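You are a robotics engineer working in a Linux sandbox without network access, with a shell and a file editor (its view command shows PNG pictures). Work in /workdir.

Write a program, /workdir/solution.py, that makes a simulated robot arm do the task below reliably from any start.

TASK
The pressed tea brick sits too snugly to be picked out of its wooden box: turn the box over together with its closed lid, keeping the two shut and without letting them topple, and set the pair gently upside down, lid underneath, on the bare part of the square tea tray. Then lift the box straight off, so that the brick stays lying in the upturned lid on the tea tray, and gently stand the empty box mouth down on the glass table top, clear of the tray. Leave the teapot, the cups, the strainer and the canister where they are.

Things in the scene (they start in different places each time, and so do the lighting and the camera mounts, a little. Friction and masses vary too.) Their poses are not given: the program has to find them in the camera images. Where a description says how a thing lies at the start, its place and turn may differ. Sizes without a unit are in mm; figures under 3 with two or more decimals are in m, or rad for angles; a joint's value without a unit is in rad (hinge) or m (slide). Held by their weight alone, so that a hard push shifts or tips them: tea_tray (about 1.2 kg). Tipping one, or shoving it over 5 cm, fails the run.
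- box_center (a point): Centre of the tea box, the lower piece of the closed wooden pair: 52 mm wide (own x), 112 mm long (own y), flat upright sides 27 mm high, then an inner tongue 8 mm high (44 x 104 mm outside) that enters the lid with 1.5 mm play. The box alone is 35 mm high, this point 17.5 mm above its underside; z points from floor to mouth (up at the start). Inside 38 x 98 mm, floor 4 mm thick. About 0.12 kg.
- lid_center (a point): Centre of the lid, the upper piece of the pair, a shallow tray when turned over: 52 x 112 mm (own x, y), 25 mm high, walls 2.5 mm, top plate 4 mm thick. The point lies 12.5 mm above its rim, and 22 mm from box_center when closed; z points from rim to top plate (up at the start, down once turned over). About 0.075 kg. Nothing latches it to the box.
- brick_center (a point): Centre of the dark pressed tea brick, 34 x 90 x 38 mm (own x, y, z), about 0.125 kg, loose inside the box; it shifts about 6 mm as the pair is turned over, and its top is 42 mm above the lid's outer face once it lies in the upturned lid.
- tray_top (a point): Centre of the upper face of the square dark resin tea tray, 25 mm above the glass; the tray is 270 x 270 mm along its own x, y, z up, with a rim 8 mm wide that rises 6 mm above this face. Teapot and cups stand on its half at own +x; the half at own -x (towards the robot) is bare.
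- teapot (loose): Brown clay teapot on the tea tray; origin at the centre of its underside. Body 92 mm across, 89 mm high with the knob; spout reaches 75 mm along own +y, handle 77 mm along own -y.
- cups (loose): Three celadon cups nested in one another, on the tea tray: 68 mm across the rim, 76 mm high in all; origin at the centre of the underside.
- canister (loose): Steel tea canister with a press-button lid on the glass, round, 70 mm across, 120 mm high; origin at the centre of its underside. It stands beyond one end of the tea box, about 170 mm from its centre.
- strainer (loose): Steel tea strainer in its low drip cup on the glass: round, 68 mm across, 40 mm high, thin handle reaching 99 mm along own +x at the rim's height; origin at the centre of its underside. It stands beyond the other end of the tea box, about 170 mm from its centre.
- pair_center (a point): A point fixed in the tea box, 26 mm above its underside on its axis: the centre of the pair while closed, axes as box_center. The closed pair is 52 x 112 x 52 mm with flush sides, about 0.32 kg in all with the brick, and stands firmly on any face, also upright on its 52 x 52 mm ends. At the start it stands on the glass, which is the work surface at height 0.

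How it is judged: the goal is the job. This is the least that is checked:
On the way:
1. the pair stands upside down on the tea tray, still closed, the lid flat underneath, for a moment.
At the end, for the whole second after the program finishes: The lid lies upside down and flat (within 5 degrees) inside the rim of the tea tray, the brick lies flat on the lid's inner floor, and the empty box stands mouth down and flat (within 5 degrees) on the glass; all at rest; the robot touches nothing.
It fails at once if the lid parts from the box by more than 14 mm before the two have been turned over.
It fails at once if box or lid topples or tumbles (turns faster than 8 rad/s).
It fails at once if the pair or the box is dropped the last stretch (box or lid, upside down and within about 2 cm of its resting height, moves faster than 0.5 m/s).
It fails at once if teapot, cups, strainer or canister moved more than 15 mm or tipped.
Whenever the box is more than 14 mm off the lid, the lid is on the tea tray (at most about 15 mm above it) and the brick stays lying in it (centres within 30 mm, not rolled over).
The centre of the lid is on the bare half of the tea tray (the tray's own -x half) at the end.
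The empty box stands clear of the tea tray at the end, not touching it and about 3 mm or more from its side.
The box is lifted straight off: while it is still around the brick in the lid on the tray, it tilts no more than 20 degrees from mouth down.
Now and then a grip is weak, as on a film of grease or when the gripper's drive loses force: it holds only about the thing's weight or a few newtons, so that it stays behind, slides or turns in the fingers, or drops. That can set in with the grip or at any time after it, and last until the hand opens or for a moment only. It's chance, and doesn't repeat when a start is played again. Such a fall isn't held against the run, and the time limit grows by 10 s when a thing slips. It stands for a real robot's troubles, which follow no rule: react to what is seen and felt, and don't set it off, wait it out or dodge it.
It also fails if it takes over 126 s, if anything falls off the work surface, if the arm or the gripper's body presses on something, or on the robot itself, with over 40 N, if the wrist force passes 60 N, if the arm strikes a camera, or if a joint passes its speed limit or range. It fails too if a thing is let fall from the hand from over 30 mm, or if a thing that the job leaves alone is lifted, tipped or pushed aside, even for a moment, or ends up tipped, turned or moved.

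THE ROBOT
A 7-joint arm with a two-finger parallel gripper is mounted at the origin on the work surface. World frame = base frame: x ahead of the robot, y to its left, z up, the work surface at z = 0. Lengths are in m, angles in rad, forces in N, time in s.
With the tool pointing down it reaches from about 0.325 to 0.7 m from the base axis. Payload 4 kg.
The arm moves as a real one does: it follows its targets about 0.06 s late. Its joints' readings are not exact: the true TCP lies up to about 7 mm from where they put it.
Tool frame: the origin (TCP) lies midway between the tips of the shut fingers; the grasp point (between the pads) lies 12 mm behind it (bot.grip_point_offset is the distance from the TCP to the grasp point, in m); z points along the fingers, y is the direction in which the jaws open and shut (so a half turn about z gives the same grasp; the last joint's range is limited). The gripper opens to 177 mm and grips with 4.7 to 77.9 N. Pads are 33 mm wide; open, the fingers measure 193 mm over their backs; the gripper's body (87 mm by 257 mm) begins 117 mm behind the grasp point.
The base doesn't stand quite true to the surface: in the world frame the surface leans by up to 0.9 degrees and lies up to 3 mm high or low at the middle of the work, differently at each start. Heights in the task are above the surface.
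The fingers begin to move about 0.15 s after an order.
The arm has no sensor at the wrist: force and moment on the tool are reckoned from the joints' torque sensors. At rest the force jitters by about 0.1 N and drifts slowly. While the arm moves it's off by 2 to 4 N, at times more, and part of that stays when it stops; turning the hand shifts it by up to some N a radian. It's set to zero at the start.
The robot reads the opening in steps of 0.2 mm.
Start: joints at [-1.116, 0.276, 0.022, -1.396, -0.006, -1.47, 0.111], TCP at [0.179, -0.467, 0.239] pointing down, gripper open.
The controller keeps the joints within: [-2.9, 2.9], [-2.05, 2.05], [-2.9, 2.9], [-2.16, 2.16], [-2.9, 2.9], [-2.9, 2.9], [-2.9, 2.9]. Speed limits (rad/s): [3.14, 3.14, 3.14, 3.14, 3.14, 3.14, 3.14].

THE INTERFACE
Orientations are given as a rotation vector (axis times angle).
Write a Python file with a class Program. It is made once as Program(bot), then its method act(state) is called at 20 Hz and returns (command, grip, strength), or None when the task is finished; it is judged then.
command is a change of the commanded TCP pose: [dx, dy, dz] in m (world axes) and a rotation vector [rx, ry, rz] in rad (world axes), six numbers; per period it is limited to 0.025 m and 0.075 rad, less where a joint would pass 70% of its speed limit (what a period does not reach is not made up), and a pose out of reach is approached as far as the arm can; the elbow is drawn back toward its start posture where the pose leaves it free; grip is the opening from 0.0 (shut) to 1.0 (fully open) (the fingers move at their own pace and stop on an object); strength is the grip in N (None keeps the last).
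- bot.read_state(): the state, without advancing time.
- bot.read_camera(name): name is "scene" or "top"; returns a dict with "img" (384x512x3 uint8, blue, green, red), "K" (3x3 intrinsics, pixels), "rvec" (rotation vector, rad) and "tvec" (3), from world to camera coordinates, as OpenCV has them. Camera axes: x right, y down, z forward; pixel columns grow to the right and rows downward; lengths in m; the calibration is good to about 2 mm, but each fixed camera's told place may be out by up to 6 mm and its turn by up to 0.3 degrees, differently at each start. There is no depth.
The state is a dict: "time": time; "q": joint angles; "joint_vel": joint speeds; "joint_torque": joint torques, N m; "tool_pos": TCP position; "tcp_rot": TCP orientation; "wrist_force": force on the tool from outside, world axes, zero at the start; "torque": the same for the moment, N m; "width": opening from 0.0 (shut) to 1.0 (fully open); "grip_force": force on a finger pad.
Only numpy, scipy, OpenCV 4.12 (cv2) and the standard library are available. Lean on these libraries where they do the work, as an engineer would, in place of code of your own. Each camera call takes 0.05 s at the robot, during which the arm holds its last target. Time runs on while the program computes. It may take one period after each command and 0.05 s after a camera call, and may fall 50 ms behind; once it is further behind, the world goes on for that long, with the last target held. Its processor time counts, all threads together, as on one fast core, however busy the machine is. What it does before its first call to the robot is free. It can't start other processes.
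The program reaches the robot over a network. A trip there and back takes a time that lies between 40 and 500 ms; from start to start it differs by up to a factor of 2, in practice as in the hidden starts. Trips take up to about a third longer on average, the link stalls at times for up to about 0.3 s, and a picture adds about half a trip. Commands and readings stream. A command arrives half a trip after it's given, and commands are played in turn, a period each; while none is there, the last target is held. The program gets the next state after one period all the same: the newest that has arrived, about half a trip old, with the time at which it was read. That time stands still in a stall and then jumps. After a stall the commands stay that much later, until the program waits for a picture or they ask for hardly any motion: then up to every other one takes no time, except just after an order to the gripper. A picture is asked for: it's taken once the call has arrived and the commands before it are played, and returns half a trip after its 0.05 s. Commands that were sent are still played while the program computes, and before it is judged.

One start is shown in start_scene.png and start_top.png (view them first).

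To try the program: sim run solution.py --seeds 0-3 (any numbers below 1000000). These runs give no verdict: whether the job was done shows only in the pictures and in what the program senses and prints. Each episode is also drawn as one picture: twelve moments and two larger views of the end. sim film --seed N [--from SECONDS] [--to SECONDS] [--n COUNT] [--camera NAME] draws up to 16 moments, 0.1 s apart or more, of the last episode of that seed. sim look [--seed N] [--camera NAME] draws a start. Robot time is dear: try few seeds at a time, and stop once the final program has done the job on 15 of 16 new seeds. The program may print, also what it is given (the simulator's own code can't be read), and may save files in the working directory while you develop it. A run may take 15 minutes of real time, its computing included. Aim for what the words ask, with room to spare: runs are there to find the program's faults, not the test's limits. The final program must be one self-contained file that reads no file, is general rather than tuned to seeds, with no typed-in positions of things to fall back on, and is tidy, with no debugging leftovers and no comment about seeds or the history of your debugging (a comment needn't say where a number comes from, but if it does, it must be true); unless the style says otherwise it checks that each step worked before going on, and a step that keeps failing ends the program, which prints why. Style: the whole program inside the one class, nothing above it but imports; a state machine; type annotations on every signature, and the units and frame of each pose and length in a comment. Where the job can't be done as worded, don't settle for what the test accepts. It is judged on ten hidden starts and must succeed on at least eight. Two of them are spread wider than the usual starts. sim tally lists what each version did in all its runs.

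View /workdir/start_scene.png

View /workdir/start_top.png

```bash
cd /workdir; ls -la; sim --help; sim run --help; sim look --help; sim film --help; nproc; python3 -c "import cv2,scipy,numpy,sys;print(cv2.__version__,scipy.__version__,numpy.__version__,sys.version)"
```

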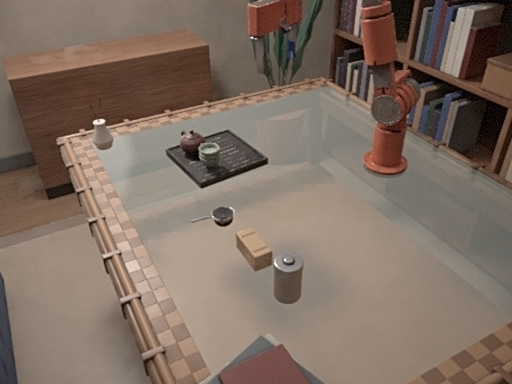

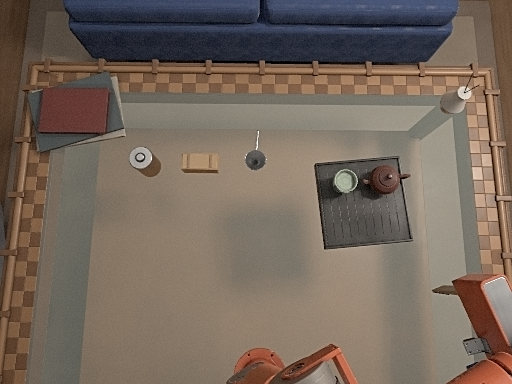

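```text
total 572
drwxr-xr-x  3 agent agent   4096 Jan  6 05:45 .
drwxr-xr-x 23 root  root    4096 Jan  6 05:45 ..
drwxr-xr-x  2 agent agent   4096 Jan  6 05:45 pics
-rw-r--r--  1 agent agent 280040 Jan  1  1970 start_scene.png
-rw-r--r--  1 agent agent 288484 Jan  1  1970 start_top.png
usage: sim [-h] {run,look,film,tally} ...

positional arguments:
  {run,look,film,tally}

options:
  -h, --help            show this help message and exit
usage: sim run [-h] [--seeds SEEDS] [--film] program

positional arguments:
  program

options:
  -h, --help     show this help message and exit
  --seeds SEEDS
  --film
usage: sim look [-h] [--seed SEED] [--camera CAMERA]

options:
  -h, --help       show this help message and exit
  --seed SEED
  --camera CAMERA
usage: sim film [-h] [--seed SEED] [--from START] [--to STOP] [--n N]
                [--camera CAMERA]

options:
  -h, --help       show this help message and exit
  --seed SEED
  --from START
  --to STOP
  --n N
  --camera CAMERA
4
4.12.0 1.16.1 2.3.5 3.13.15 (main, Aug  5 2026, 12:25:43) [GCC 15.3.0]
```

```bash
cd /workdir; ls pics; for s in 1 2 3; do sim look --seed $s; done; sim look --seed 1 --camera top; sim tally; ls pics
```

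```text
picture: /workdir/pics/look_1.png
picture: /workdir/pics/look_2.png
picture: /workdir/pics/look_3.png
picture: /workdir/pics/look_4.png
no runs yet
look_1.png
look_2.png
look_3.png
look_4.png
```

View /workdir/pics/look_1.png

View /workdir/pics/look_2.png

View /workdir/pics/look_4.png

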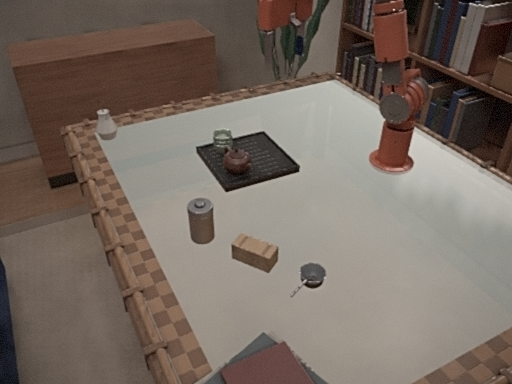

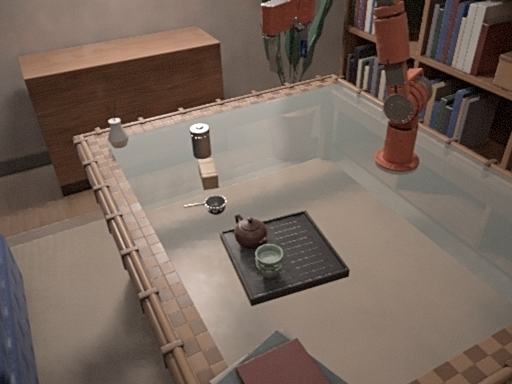

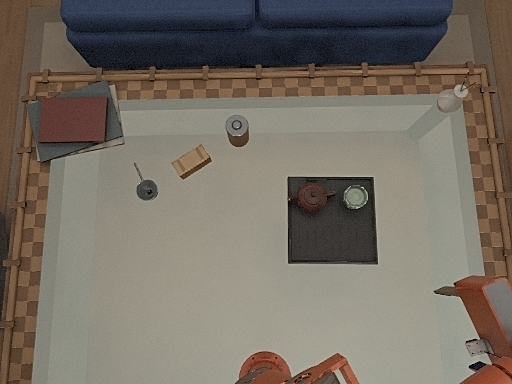

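```bash
mkdir -p /workdir/dev && cd /workdir && cat > dev/probe1.py <<'EOF'
import numpy as np, pickle, time, os
from scipy.spatial.transform import Rotation as R
class Program:
    def __init__(s, bot):
        s.bot=bot; s.log=[]; s.imgs=[]; s.g=s.run(); s.st=None
        print([a for a in dir(bot) if not a.startswith('_')], bot.grip_point_offset, os.getcwd())
    def snap(s):
        d={n:s.bot.read_camera(n) for n in ('top','scene')}
        d['state']=s.bot.read_state(); s.imgs.append(d)
    def move(s,p,r,T,grip=1.0):
        n=int(T*20); p0,r0=s.p.copy(),s.r
        dv=(r*r0.inv()).as_rotvec()
        for i in range(1,n+1):
            u=i/n; u=u*u*(3-2*u)
            pn=p0+(np.array(p)-p0)*u; rn=R.from_rotvec(dv*u)*r0
            c=np.r_[pn-s.p,(rn*s.r.inv()).as_rotvec()]
            s.p,s.r=pn,rn
            yield (c,grip,20.)
        for i in range(12): yield (np.zeros(6),grip,20.)
    def run(s):
        s.p=np.array(s.st['tool_pos']); s.r=R.from_rotvec(s.st['tcp_rot'])
        print(s.st); print(s.r.as_matrix())
        s.snap()
        print({k:v for k,v in s.imgs[0]['top'].items() if k!='img'});print({k:v for k,v in s.imgs[0]['scene'].items() if k!='img'})
        r0=s.r
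        down=lambda yaw,tilt=0,ax=(0,1,0): R.from_rotvec(np.array(ax)*tilt)*R.from_euler('z',yaw)*r0
        yield from s.move([.35,-.3,.25],down(.6),2); s.snap()
        yield from s.move([.45,0,.2],down(1.2),2); s.snap()
        yield from s.move([.45,0,.2],down(1.2,.75),2); s.snap()
        yield from s.move([.45,0,.2],down(1.2,-.9),3,0.5); s.snap()
        yield from s.move([.45,0,.25],down(1.2,.7,(1,0,0)),3,0.); s.snap()
        yield from s.move([.45,0.1,.25],down(0,-.7,(1,0,0)),3,0.3); s.snap()
    def act(s,st):
        s.st=st
        o=next(s.g,None)
        s.log.append((st,o,s.p.copy(),s.r.as_rotvec()))
        if o is None: pickle.dump((s.log,s.imgs),open('/workdir/dev/probe1.pkl','wb'))
        return o
EOF
time sim run dev/probe1.py --seeds 0; ls dev pics
```

```text
seed 0: ran (24.99 s)
  peaks (forces smoothed over 0.04 s; joint_speed as a share of its limit): {'wrist_N': 4.34, 'joint_speed': 0.71}
  printed:
    ['MotionError', 'grip_point_offset', 'read_camera', 'read_state'] 0.0115 /workdir
    {'time': 0.0, 'q': array([-1.11426322,  0.27973752,  0.02619456, -1.39997541, -0.00606159,
           -1.4678645 ,  0.1115726 ]), 'joint_vel': array([-0.00415902,  0.00301982, -0.00262035, -0.00266262, -0.00606206,
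            0.00485671,  0.00163166]), 'joint_torque': array([-1.64946318e-01, -2.12432149e+01, -7.94823733e-01,  1.16011184e+01,
           -1.57745183e+00,  5.39027853e-02,  1.47228747e-02]), 'tool_pos': array([ 0.1809974 , -0.46539553,  0.23497994]), 'tcp_rot': array([-2.58970353,  1.77170608,  0.00727379]), 'wrist_force': array([0., 0., 0.]), 'torque': array([-0.00192778, -0.00124696, -0.00289968]), 'grip_force': 0.0, 'width': 0.9998647125140925}
    [[ 3.62355432e-01 -9.32038503e-01 -1.66438079e-03]
     [-9.32020750e-01 -3.62358849e-01  5.77815299e-03]
     [-5.98856416e-03 -5.42507698e-04 -9.99981921e-01]]
    {'K': array([[383.18761108,   0.        , 260.37889414],
           [  0.        , 383.18761108, 190.46359086],
           [  0.        ,   0.        ,   1.        ]]), 'rvec': array([ 2.11458598, -2.13135804,  0.18831077]), 'tvec': array([-9.25743318e-04,  5.49930383e-01,  1.09930803e+00])}
    {'K': array([[463.32983936,   0.        , 258.94872711],
           [  0.        , 463.32983936, 193.77521588],
           [  0.        ,   0.        ,   1.        ]]), 'rvec': array([ 0.61024159,  2.56336663, -1.26330853]), 'tvec': array([ 0.46680516, -0.11065138,  1.65747391])}
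seed 0 drawn, picture: /workdir/pics/film_1_0.png
1 run
dev:
probe1.pkl
probe1.py

pics:
film_1_0.png
look_1.png
look_2.png
look_3.png
look_4.png

real	0m37.572s
user	0m0.049s
sys	0m0.015s
```

View /workdir/pics/film_1_0.png

```bash
cd /workdir && cat > dev/an1.py <<'EOF'
import pickle,numpy as np,cv2
from scipy.spatial.transform import Rotation as R
np.set_printoptions(precision=4,suppress=True,linewidth=200)
log,imgs=pickle.load(open('dev/probe1.pkl','rb'))
for i,(st,o,p,r) in enumerate(log):
    if i%6==0 or i<12: print(i,round(st['time'],3),st['tool_pos'],st['tool_pos']-p,round((R.from_rotvec(st['tcp_rot'])*R.from_rotvec(r).inv()).magnitude(),3),st['q'],st['wrist_force'].round(1),round(st['width'],3))
rows=[np.hstack([d['top']['img'],d['scene']['img']]) for d in imgs]
cv2.imwrite('dev/a.png',np.hstack([np.vstack(rows[1:4]),np.vstack(rows[4:7])]))
EOF
python3 dev/an1.py
```

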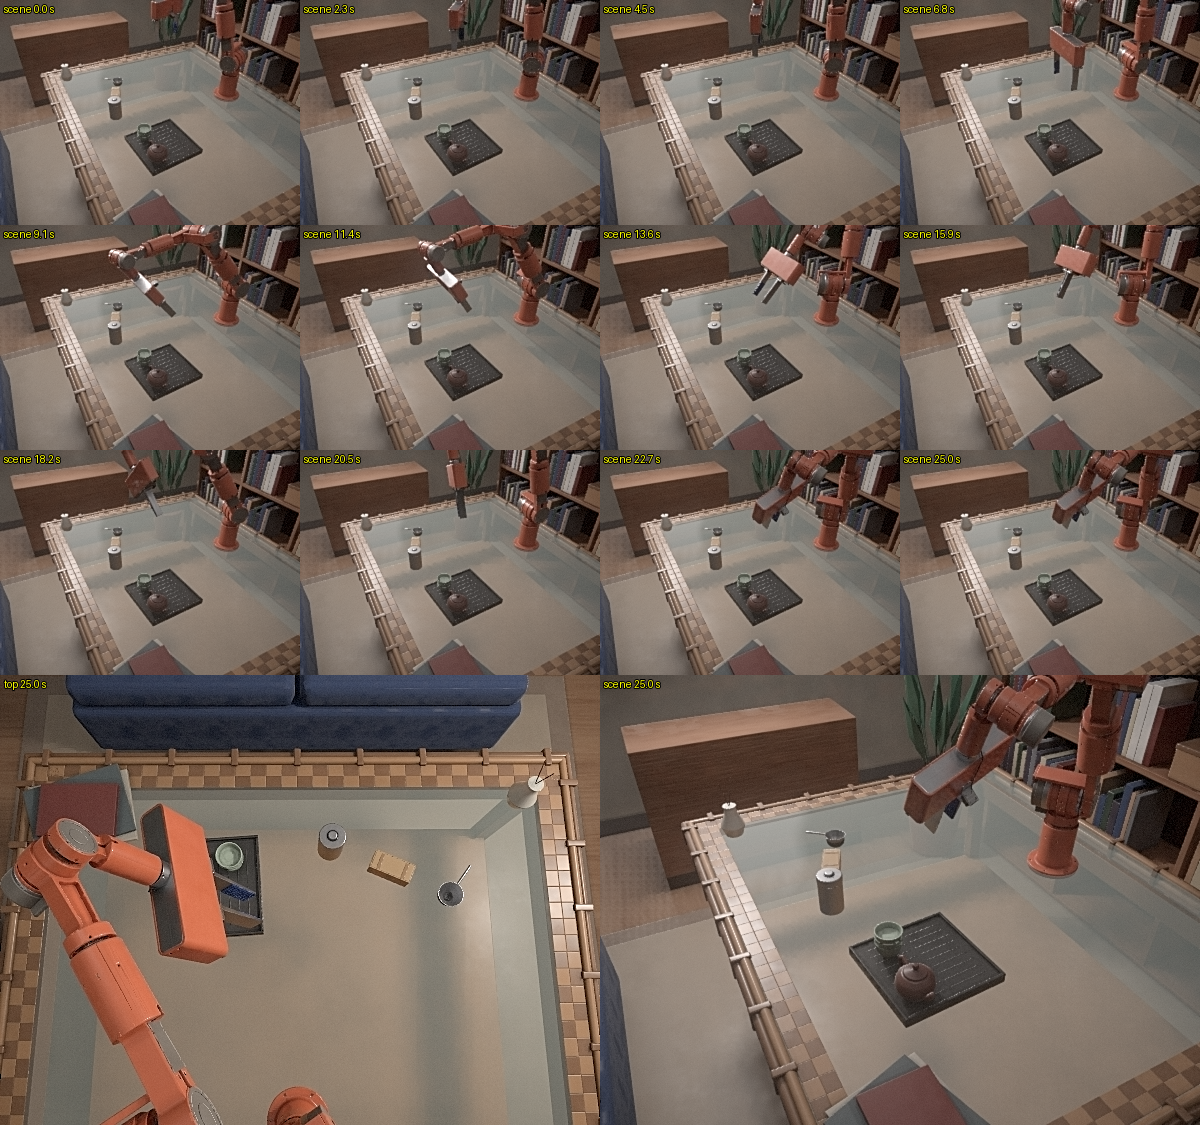

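```text
0 0.0 [ 0.181  -0.4654  0.235 ] [-0.0003 -0.0003 -0.    ] 0.001 [-1.1143  0.2797  0.0262 -1.4    -0.0061 -1.4679  0.1116] [0. 0. 0.] 1.0
1 0.658 [ 0.1809 -0.4654  0.2349] [-0.0013 -0.0012 -0.0002] 0.004 [-1.1143  0.2798  0.0261 -1.4    -0.0062 -1.4678  0.1116] [-0.9 -2.1 -0.9] 1.0
2 0.7 [ 0.1809 -0.4654  0.2349] [-0.0028 -0.0027 -0.0003] 0.01 [-1.1143  0.2798  0.0262 -1.4    -0.0062 -1.4678  0.1115] [-1.  -2.1 -1.1] 1.0
3 0.742 [ 0.1809 -0.4654  0.2349] [-0.0048 -0.0047 -0.0005] 0.017 [-1.1143  0.2798  0.0262 -1.4    -0.0062 -1.4678  0.1115] [-0.8 -1.9 -1.3] 1.0
4 0.792 [ 0.1809 -0.4654  0.2349] [-0.0073 -0.0071 -0.0007] 0.026 [-1.1143  0.2798  0.0262 -1.4001 -0.0062 -1.4678  0.1115] [-0.8 -1.7 -1.1] 1.0
5 0.858 [ 0.1809 -0.4654  0.2349] [-0.0103 -0.0101 -0.001 ] 0.036 [-1.1143  0.2798  0.0262 -1.4    -0.0062 -1.4678  0.1115] [-0.5 -2.  -0.9] 1.0
6 0.892 [ 0.1809 -0.4654  0.2349] [-0.0138 -0.0134 -0.0013] 0.049 [-1.1142  0.2798  0.0262 -1.4001 -0.0063 -1.4678  0.1115] [-0.6 -1.8 -1.1] 1.0
7 0.942 [ 0.181  -0.4653  0.2351] [-0.0176 -0.0172 -0.0014] 0.062 [-1.1138  0.2794  0.0262 -1.4002 -0.0065 -1.4678  0.1114] [-0.1 -2.7 -1.2] 1.0
8 1.008 [ 0.181  -0.4644  0.2361] [-0.0218 -0.0204 -0.0009] 0.074 [-1.1128  0.2759  0.0265 -1.4023 -0.0072 -1.4678  0.1098] [ 0.  -0.5 -1.8] 1.0
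9 1.058 [ 0.1819 -0.4629  0.2369] [-0.0255 -0.0233 -0.0005] 0.085 [-1.1092  0.2724  0.0267 -1.405  -0.0081 -1.4679  0.1089] [-1.5 -0.3 -1.1] 1.0
10 1.092 [ 0.1837 -0.4612  0.2374] [-0.0286 -0.0264 -0.0004] 0.097 [-1.1064  0.2698  0.0289 -1.4069 -0.0082 -1.4684  0.1082] [-1.8 -0.6 -1.5] 1.0
11 1.15 [ 0.1872 -0.4585  0.2379] [-0.0303 -0.0288 -0.0003] 0.105 [-1.1     0.2658  0.0316 -1.4104 -0.0083 -1.4681  0.1064] [-0.8 -0.7 -1.9] 1.0
12 1.208 [ 0.1904 -0.4549  0.2386] [-0.0325 -0.0306 -0.0001] 0.112 [-1.0934  0.2602  0.0349 -1.416  -0.009  -1.4679  0.1041] [-1.  -0.2 -1.4] 1.0
18 1.5 [ 0.2182 -0.4283  0.242 ] [-0.041  -0.0394  0.0001] 0.143 [-1.0374  0.2252  0.061  -1.4513 -0.0136 -1.4657  0.0889] [-1.8  2.3 -1.4] 1.0
24 1.808 [ 0.2555 -0.3924  0.2454] [-0.041  -0.0401  0.0001] 0.144 [-0.9606  0.1897  0.0984 -1.4862 -0.0186 -1.4655  0.0719] [-1.8 -0.7 -1.2] 1.0
30 2.108 [ 0.2942 -0.355   0.2487] [-0.034  -0.0336  0.0006] 0.121 [-0.8779  0.1667  0.1369 -1.5051 -0.0225 -1.4696  0.0574] [-2.1  1.1 -2.9] 1.0
36 2.408 [ 0.3248 -0.324   0.2513] [-0.0225 -0.0213  0.0015] 0.077 [-0.8079  0.1582  0.1665 -1.5084 -0.0262 -1.4772  0.0458] [-3.7 -0.  -1.8] 1.0
42 2.692 [ 0.3428 -0.3046  0.2524] [-0.0072 -0.0046  0.0024] 0.019 [-0.7589  0.1578  0.1772 -1.5059 -0.0279 -1.4825  0.0377] [-4.7 -0.9 -1.8] 1.0
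48 2.983 [ 0.3477 -0.3014  0.2545] [-0.0023 -0.0014  0.0045] 0.009 [-0.736   0.1589  0.1659 -1.4992 -0.0281 -1.4838  0.0336] [-2.6  0.8 -1.2] 1.0
54 4.0 [ 0.3479 -0.3015  0.2535] [-0.0037 -0.0063  0.0043] 0.016 [-0.7123  0.1655  0.1365 -1.4937 -0.0226 -1.4838  0.0292] [-3.7  0.4 -1.4] 1.0
60 4.308 [ 0.3485 -0.2989  0.2529] [-0.0145 -0.0376  0.0093] 0.078 [-0.7024  0.1652  0.1312 -1.4959 -0.0218 -1.4837  0.029 ] [-3.  -0.9 -3.3] 1.0
66 4.608 [ 0.3592 -0.2655  0.2472] [-0.0225 -0.0604  0.013 ] 0.125 [-0.6379  0.1366  0.1403 -1.5453 -0.0195 -1.4619  0.0382] [-6.   0.6 -1.5] 1.0
72 4.9 [ 0.3796 -0.2084  0.2384] [-0.0242 -0.0696  0.0153] 0.141 [-0.5404  0.1023  0.1804 -1.6083 -0.018  -1.4325  0.0595] [-4.5 -1.3 -1.5] 1.0
78 5.208 [ 0.4026 -0.1383  0.2272] [-0.0226 -0.0638  0.0148] 0.129 [-0.4146  0.083   0.2288 -1.6604 -0.0177 -1.4     0.0945] [-5.3 -1.2 -0.8] 1.0
84 5.508 [ 0.4235 -0.0725  0.2181] [-0.0184 -0.0482  0.014 ] 0.101 [-0.2954  0.0862  0.2736 -1.6817 -0.0207 -1.3727  0.1307] [-4.8 -1.8 -2.6] 1.0
90 5.808 [ 0.4376 -0.0219  0.2081] [-0.0122 -0.0213  0.008 ] 0.047 [-0.1953  0.1099  0.2992 -1.6824 -0.0302 -1.3543  0.1568] [-6.   1.  -2.4] 1.0
96 6.1 [ 0.447  -0.0001  0.2036] [-0.003  -0.0001  0.0036] 0.006 [-0.1354  0.1322  0.2921 -1.6689 -0.0378 -1.3464  0.1653] [-5.3  0.7 -3.2] 1.0
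102 6.408 [ 0.4479 -0.0022  0.2036] [-0.0021 -0.0022  0.0036] 0.008 [-0.1056  0.1384  0.256  -1.6617 -0.0379 -1.3461  0.1616] [-4.2 -1.2 -1.4] 1.0
108 7.383 [ 0.4479 -0.0015  0.2035] [-0.0021 -0.0015  0.0035] 0.039 [-0.0744  0.1433  0.2203 -1.6555 -0.0321 -1.3462  0.1558] [-5.7 -0.1 -1.7] 1.0
114 7.7 [ 0.448  -0.0016  0.2036] [-0.002  -0.0016  0.0036] 0.117 [-0.06    0.1696  0.2049 -1.6232 -0.0309 -1.3801  0.154 ] [-4.3 -0.1 -2.2] 1.0
120 8.0 [ 0.4485 -0.0011  0.2034] [-0.0015 -0.0011  0.0034] 0.167 [-0.0517  0.2595  0.2003 -1.5154 -0.0309 -1.5006  0.1538] [-6.  -1.2  0.2] 1.0
126 8.3 [ 0.4483 -0.0015  0.2032] [-0.0017 -0.0015  0.0032] 0.184 [-0.0506  0.3905  0.2075 -1.361  -0.0332 -1.6753  0.1608] [-6.  -1.3  0.7] 1.0
132 8.583 [ 0.4485 -0.0015  0.2029] [-0.0015 -0.0015  0.0029] 0.178 [-0.0504  0.5302  0.2251 -1.199  -0.0396 -1.8569  0.1735] [-5.4 -1.8 -0.8] 1.0
138 8.892 [ 0.4485 -0.0015  0.2026] [-0.0015 -0.0015  0.0026] 0.126 [-0.0477  0.6731  0.246  -1.0346 -0.0461 -2.0389  0.1907] [-5.6 -0.5  0.7] 1.0
144 9.2 [ 0.4485 -0.0014  0.2023] [-0.0015 -0.0014  0.0023] 0.045 [-0.043   0.7767  0.2607 -0.9153 -0.0494 -2.169   0.205 ] [-4.4 -2.2  2.6] 1.0
150 9.45 [ 0.4481 -0.0014  0.2029] [-0.0019 -0.0014  0.0029] 0.008 [-0.0395  0.8096  0.2644 -0.8765 -0.0509 -2.2124  0.2095] [-5.  -1.4  0.6] 1.0
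156 9.792 [ 0.4481 -0.0017  0.2036] [-0.0019 -0.0017  0.0036] 0.008 [-0.0356  0.8099  0.258  -0.8742 -0.0505 -2.2138  0.2068] [-5.  -3.4  0.9] 1.0
162 10.792 [ 0.4477 -0.0016  0.2036] [-0.0023 -0.0016  0.0036] 0.056 [-0.0327  0.8111  0.2499 -0.8731 -0.0459 -2.2141  0.2032] [-4.6 -2.9  2.6] 1.0
168 11.075 [ 0.448  -0.0016  0.2028] [-0.002  -0.0016  0.0028] 0.145 [-0.0299  0.7694  0.2333 -0.922  -0.0412 -2.1578  0.1923] [-5.5 -1.5 -0.1] 0.785
174 11.408 [ 0.4479 -0.0016  0.2033] [-0.0021 -0.0016  0.0033] 0.192 [-0.0218  0.6402  0.1939 -1.0693 -0.03   -1.9923  0.1676] [-4.2 -0.9 -0.6] 0.504
180 11.708 [ 0.448  -0.0016  0.2038] [-0.002  -0.0016  0.0038] 0.229 [-0.0028  0.4726  0.1452 -1.2615 -0.017  -1.7731  0.1434] [-2.2 -1.4 -0.6] 0.5
186 12.0 [ 0.448  -0.0016  0.2043] [-0.002  -0.0016  0.0043] 0.252 [ 0.0327  0.2837  0.0922 -1.4834 -0.0086 -1.5166  0.1292] [-4.5 -2.4 -1.9] 0.5
192 12.308 [ 0.4459 -0.0006  0.2044] [-0.0041 -0.0006  0.0044] 0.247 [ 0.0893  0.0763  0.0406 -1.7383 -0.0152 -1.2218  0.139 ] [-4.7 -0.2 -1.5] 0.5
198 12.608 [ 0.446  -0.0015  0.2044] [-0.004  -0.0015  0.0044] 0.223 [ 0.1472 -0.1144  0.0138 -1.9919 -0.0651 -0.9196  0.1997] [-3.7 -0.9 -2.4] 0.5
204 12.908 [ 0.4428 -0.0063  0.2077] [-0.0072 -0.0063  0.0077] 0.231 [ 0.4459 -0.2339 -0.1992 -2.1597 -0.2565 -0.7213  0.4125] [-4.5 -2.1 -2.2] 0.5
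210 13.2 [ 0.4511 -0.0047  0.2269] [ 0.0011 -0.0047  0.0269] 0.282 [ 1.034  -0.3264 -0.5895 -2.1593 -0.5819 -0.7841  0.7513] [-1.6 -4.1 -0.9] 0.5
216 13.508 [ 0.4745 -0.008   0.2492] [ 0.0245 -0.008   0.0492] 0.236 [ 1.0182 -0.3345 -0.5856 -2.1597 -0.6553 -0.7299  0.7869] [-4.6 -0.6 -2.6] 0.5
222 13.808 [ 0.4824 -0.0062  0.2572] [ 0.0324 -0.0062  0.0572] 0.209 [ 0.999  -0.3315 -0.5729 -2.1597 -0.6706 -0.7047  0.7884] [-3.5 -0.6 -2.2] 0.5
228 14.1 [ 0.4822 -0.0062  0.2566] [ 0.0322 -0.0062  0.0566] 0.209 [ 0.9942 -0.3293 -0.5703 -2.1597 -0.6667 -0.7035  0.7852] [-5.5  0.2 -2.3] 0.5
234 15.117 [ 0.4816 -0.0055  0.2559] [ 0.0316 -0.0055  0.054 ] 0.181 [ 0.9944 -0.3289 -0.5705 -2.1597 -0.6626 -0.7034  0.7812] [-5.8 -0.6 -1.7] 0.5
240 15.392 [ 0.4802 -0.0035  0.2549] [ 0.0302 -0.0035  0.0488] 0.15 [ 0.9825 -0.3098 -0.589  -2.119  -0.5592 -0.7131  0.6702] [-4.6 -1.9 -4.1] 0.285
246 15.717 [ 0.4802 -0.0054  0.2589] [ 0.0302 -0.0054  0.047 ] 0.139 [ 1.0168 -0.2555 -0.7033 -1.9932 -0.3315 -0.7777  0.4304] [-3.3  0.2 -3.2] 0.004
252 16.017 [ 0.48   -0.0057  0.2642] [ 0.03   -0.0057  0.0454] 0.135 [ 1.127  -0.1032 -0.987  -1.801   0.0373 -0.9011  0.0783] [-4.7 -1.3 -2.3] 0.002
258 16.317 [ 0.4785 -0.0041  0.2657] [ 0.0285 -0.0041  0.0394] 0.153 [ 0.7579  0.1809 -0.9972 -1.6042  0.5134 -1.1717 -0.3859] [-6.6 -0.7 -0.5] 0.002
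264 16.6 [ 0.4812 -0.0088  0.2713] [ 0.0312 -0.0088  0.0377] 0.155 [ 0.4221  0.2872 -0.8277 -1.4568  0.6266 -1.4069 -0.4915] [ 0.6 -7.  -5. ] 0.002
270 16.917 [ 0.4806 -0.0058  0.2791] [ 0.0306 -0.0058  0.0389] 0.149 [ 0.1782  0.383  -0.6678 -1.3047  0.6813 -1.6312 -0.5133] [-4.2 -2.1 -1.6] 0.002
276 17.217 [ 0.481  -0.006   0.2859] [ 0.031  -0.006   0.0403] 0.143 [-0.0033  0.471  -0.5153 -1.165   0.7046 -1.8108 -0.4826] [-5.8 -1.9 -0.4] 0.002
282 17.483 [ 0.4812 -0.0059  0.2911] [ 0.0312 -0.0059  0.042 ] 0.146 [-0.1162  0.5347 -0.3925 -1.0647  0.7108 -1.9285 -0.4344] [-6.3 -4.1 -1.3] 0.002
288 17.783 [ 0.4819 -0.0048  0.2957] [ 0.0319 -0.0048  0.0457] 0.176 [-0.2017  0.5832 -0.2745 -0.9886  0.7089 -2.0125 -0.378 ] [-6.  -0.5  1.4] 0.002
294 18.117 [ 0.4809 -0.006   0.2985] [ 0.0309 -0.006   0.0485] 0.207 [-0.2572  0.5967 -0.1797 -0.9596  0.6857 -2.0442 -0.3314] [-3.5 -1.3  0.1] 0.002
300 18.408 [ 0.4801 -0.0074  0.3025] [ 0.0301 -0.0075  0.0525] 0.204 [-0.2876  0.5782 -0.1198 -0.9655  0.6576 -2.0368 -0.3101] [-4.6 -4.   0.3] 0.002
306 19.45 [ 0.4796 -0.0074  0.3028] [ 0.0296 -0.0112  0.0528] 0.237 [-0.3208  0.5612 -0.0529 -0.9815  0.6273 -2.0212 -0.2883] [-3.5 -2.6  0.7] 0.002
312 19.758 [ 0.4796 -0.0056  0.303 ] [ 0.0296 -0.0177  0.053 ] 0.295 [-0.321   0.5164 -0.0277 -1.0252  0.5923 -1.9709 -0.2346] [-4.7 -2.3  0.3] 0.235
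318 20.058 [0.4797 0.0035 0.3035] [ 0.0297 -0.0202  0.0535] 0.348 [-0.2709  0.431  -0.0303 -1.105   0.5342 -1.872  -0.1161] [-3.9 -0.5  0.1] 0.3
324 20.358 [0.4796 0.0152 0.3037] [ 0.0296 -0.0224  0.0537] 0.383 [-0.1662  0.3269 -0.0469 -1.1972  0.437  -1.7453  0.0852] [-5.3 -3.5 -1.6] 0.3
330 20.658 [0.4794 0.0292 0.3041] [ 0.0294 -0.0233  0.0541] 0.4 [-0.0101  0.2342 -0.052  -1.2788  0.2826 -1.6251  0.3827] [-2.3 -0.4 -0.1] 0.3
336 20.95 [0.4774 0.0449 0.3042] [ 0.0274 -0.0222  0.0542] 0.409 [ 0.1634  0.1884 -0.0337 -1.3282  0.0896 -1.5672  0.743 ] [-2.4  0.2 -0.4] 0.3
342 21.242 [0.4768 0.0589 0.3045] [ 0.0268 -0.0215  0.0545] 0.391 [ 0.3206  0.2022 -0.0051 -1.3357 -0.1016 -1.5859  1.108 ] [-2.6 -0.4 -1.3] 0.3
348 21.542 [0.4779 0.0727 0.3038] [ 0.0279 -0.0185  0.0538] 0.348 [ 0.4467  0.2762  0.0105 -1.2906 -0.2457 -1.6706  1.415 ] [-1.1 -0.1 -2.7] 0.3
354 21.858 [0.4781 0.0852 0.3033] [ 0.0281 -0.0128  0.0533] 0.289 [ 0.5322  0.373   0.0115 -1.2144 -0.3315 -1.779   1.6237] [-1.7 -2.3 -3. ] 0.3
360 22.125 [0.4782 0.0918 0.303 ] [ 0.0282 -0.0082  0.053 ] 0.233 [ 0.5734  0.4416  0.0039 -1.1541 -0.3683 -1.8524  1.7264] [-0.2 -0.3 -4.1] 0.3
366 22.458 [0.4793 0.0928 0.3031] [ 0.0293 -0.0072  0.0531] 0.204 [ 0.5899  0.4782 -0.0061 -1.1206 -0.3836 -1.8881  1.7589] [-0.3  0.7 -2.5] 0.3
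372 22.758 [0.4797 0.0922 0.3033] [ 0.0297 -0.0078  0.0533] 0.201 [ 0.593   0.4811 -0.0116 -1.1178 -0.3841 -1.8893  1.7572] [-0.2 -0.2 -4. ] 0.3
```

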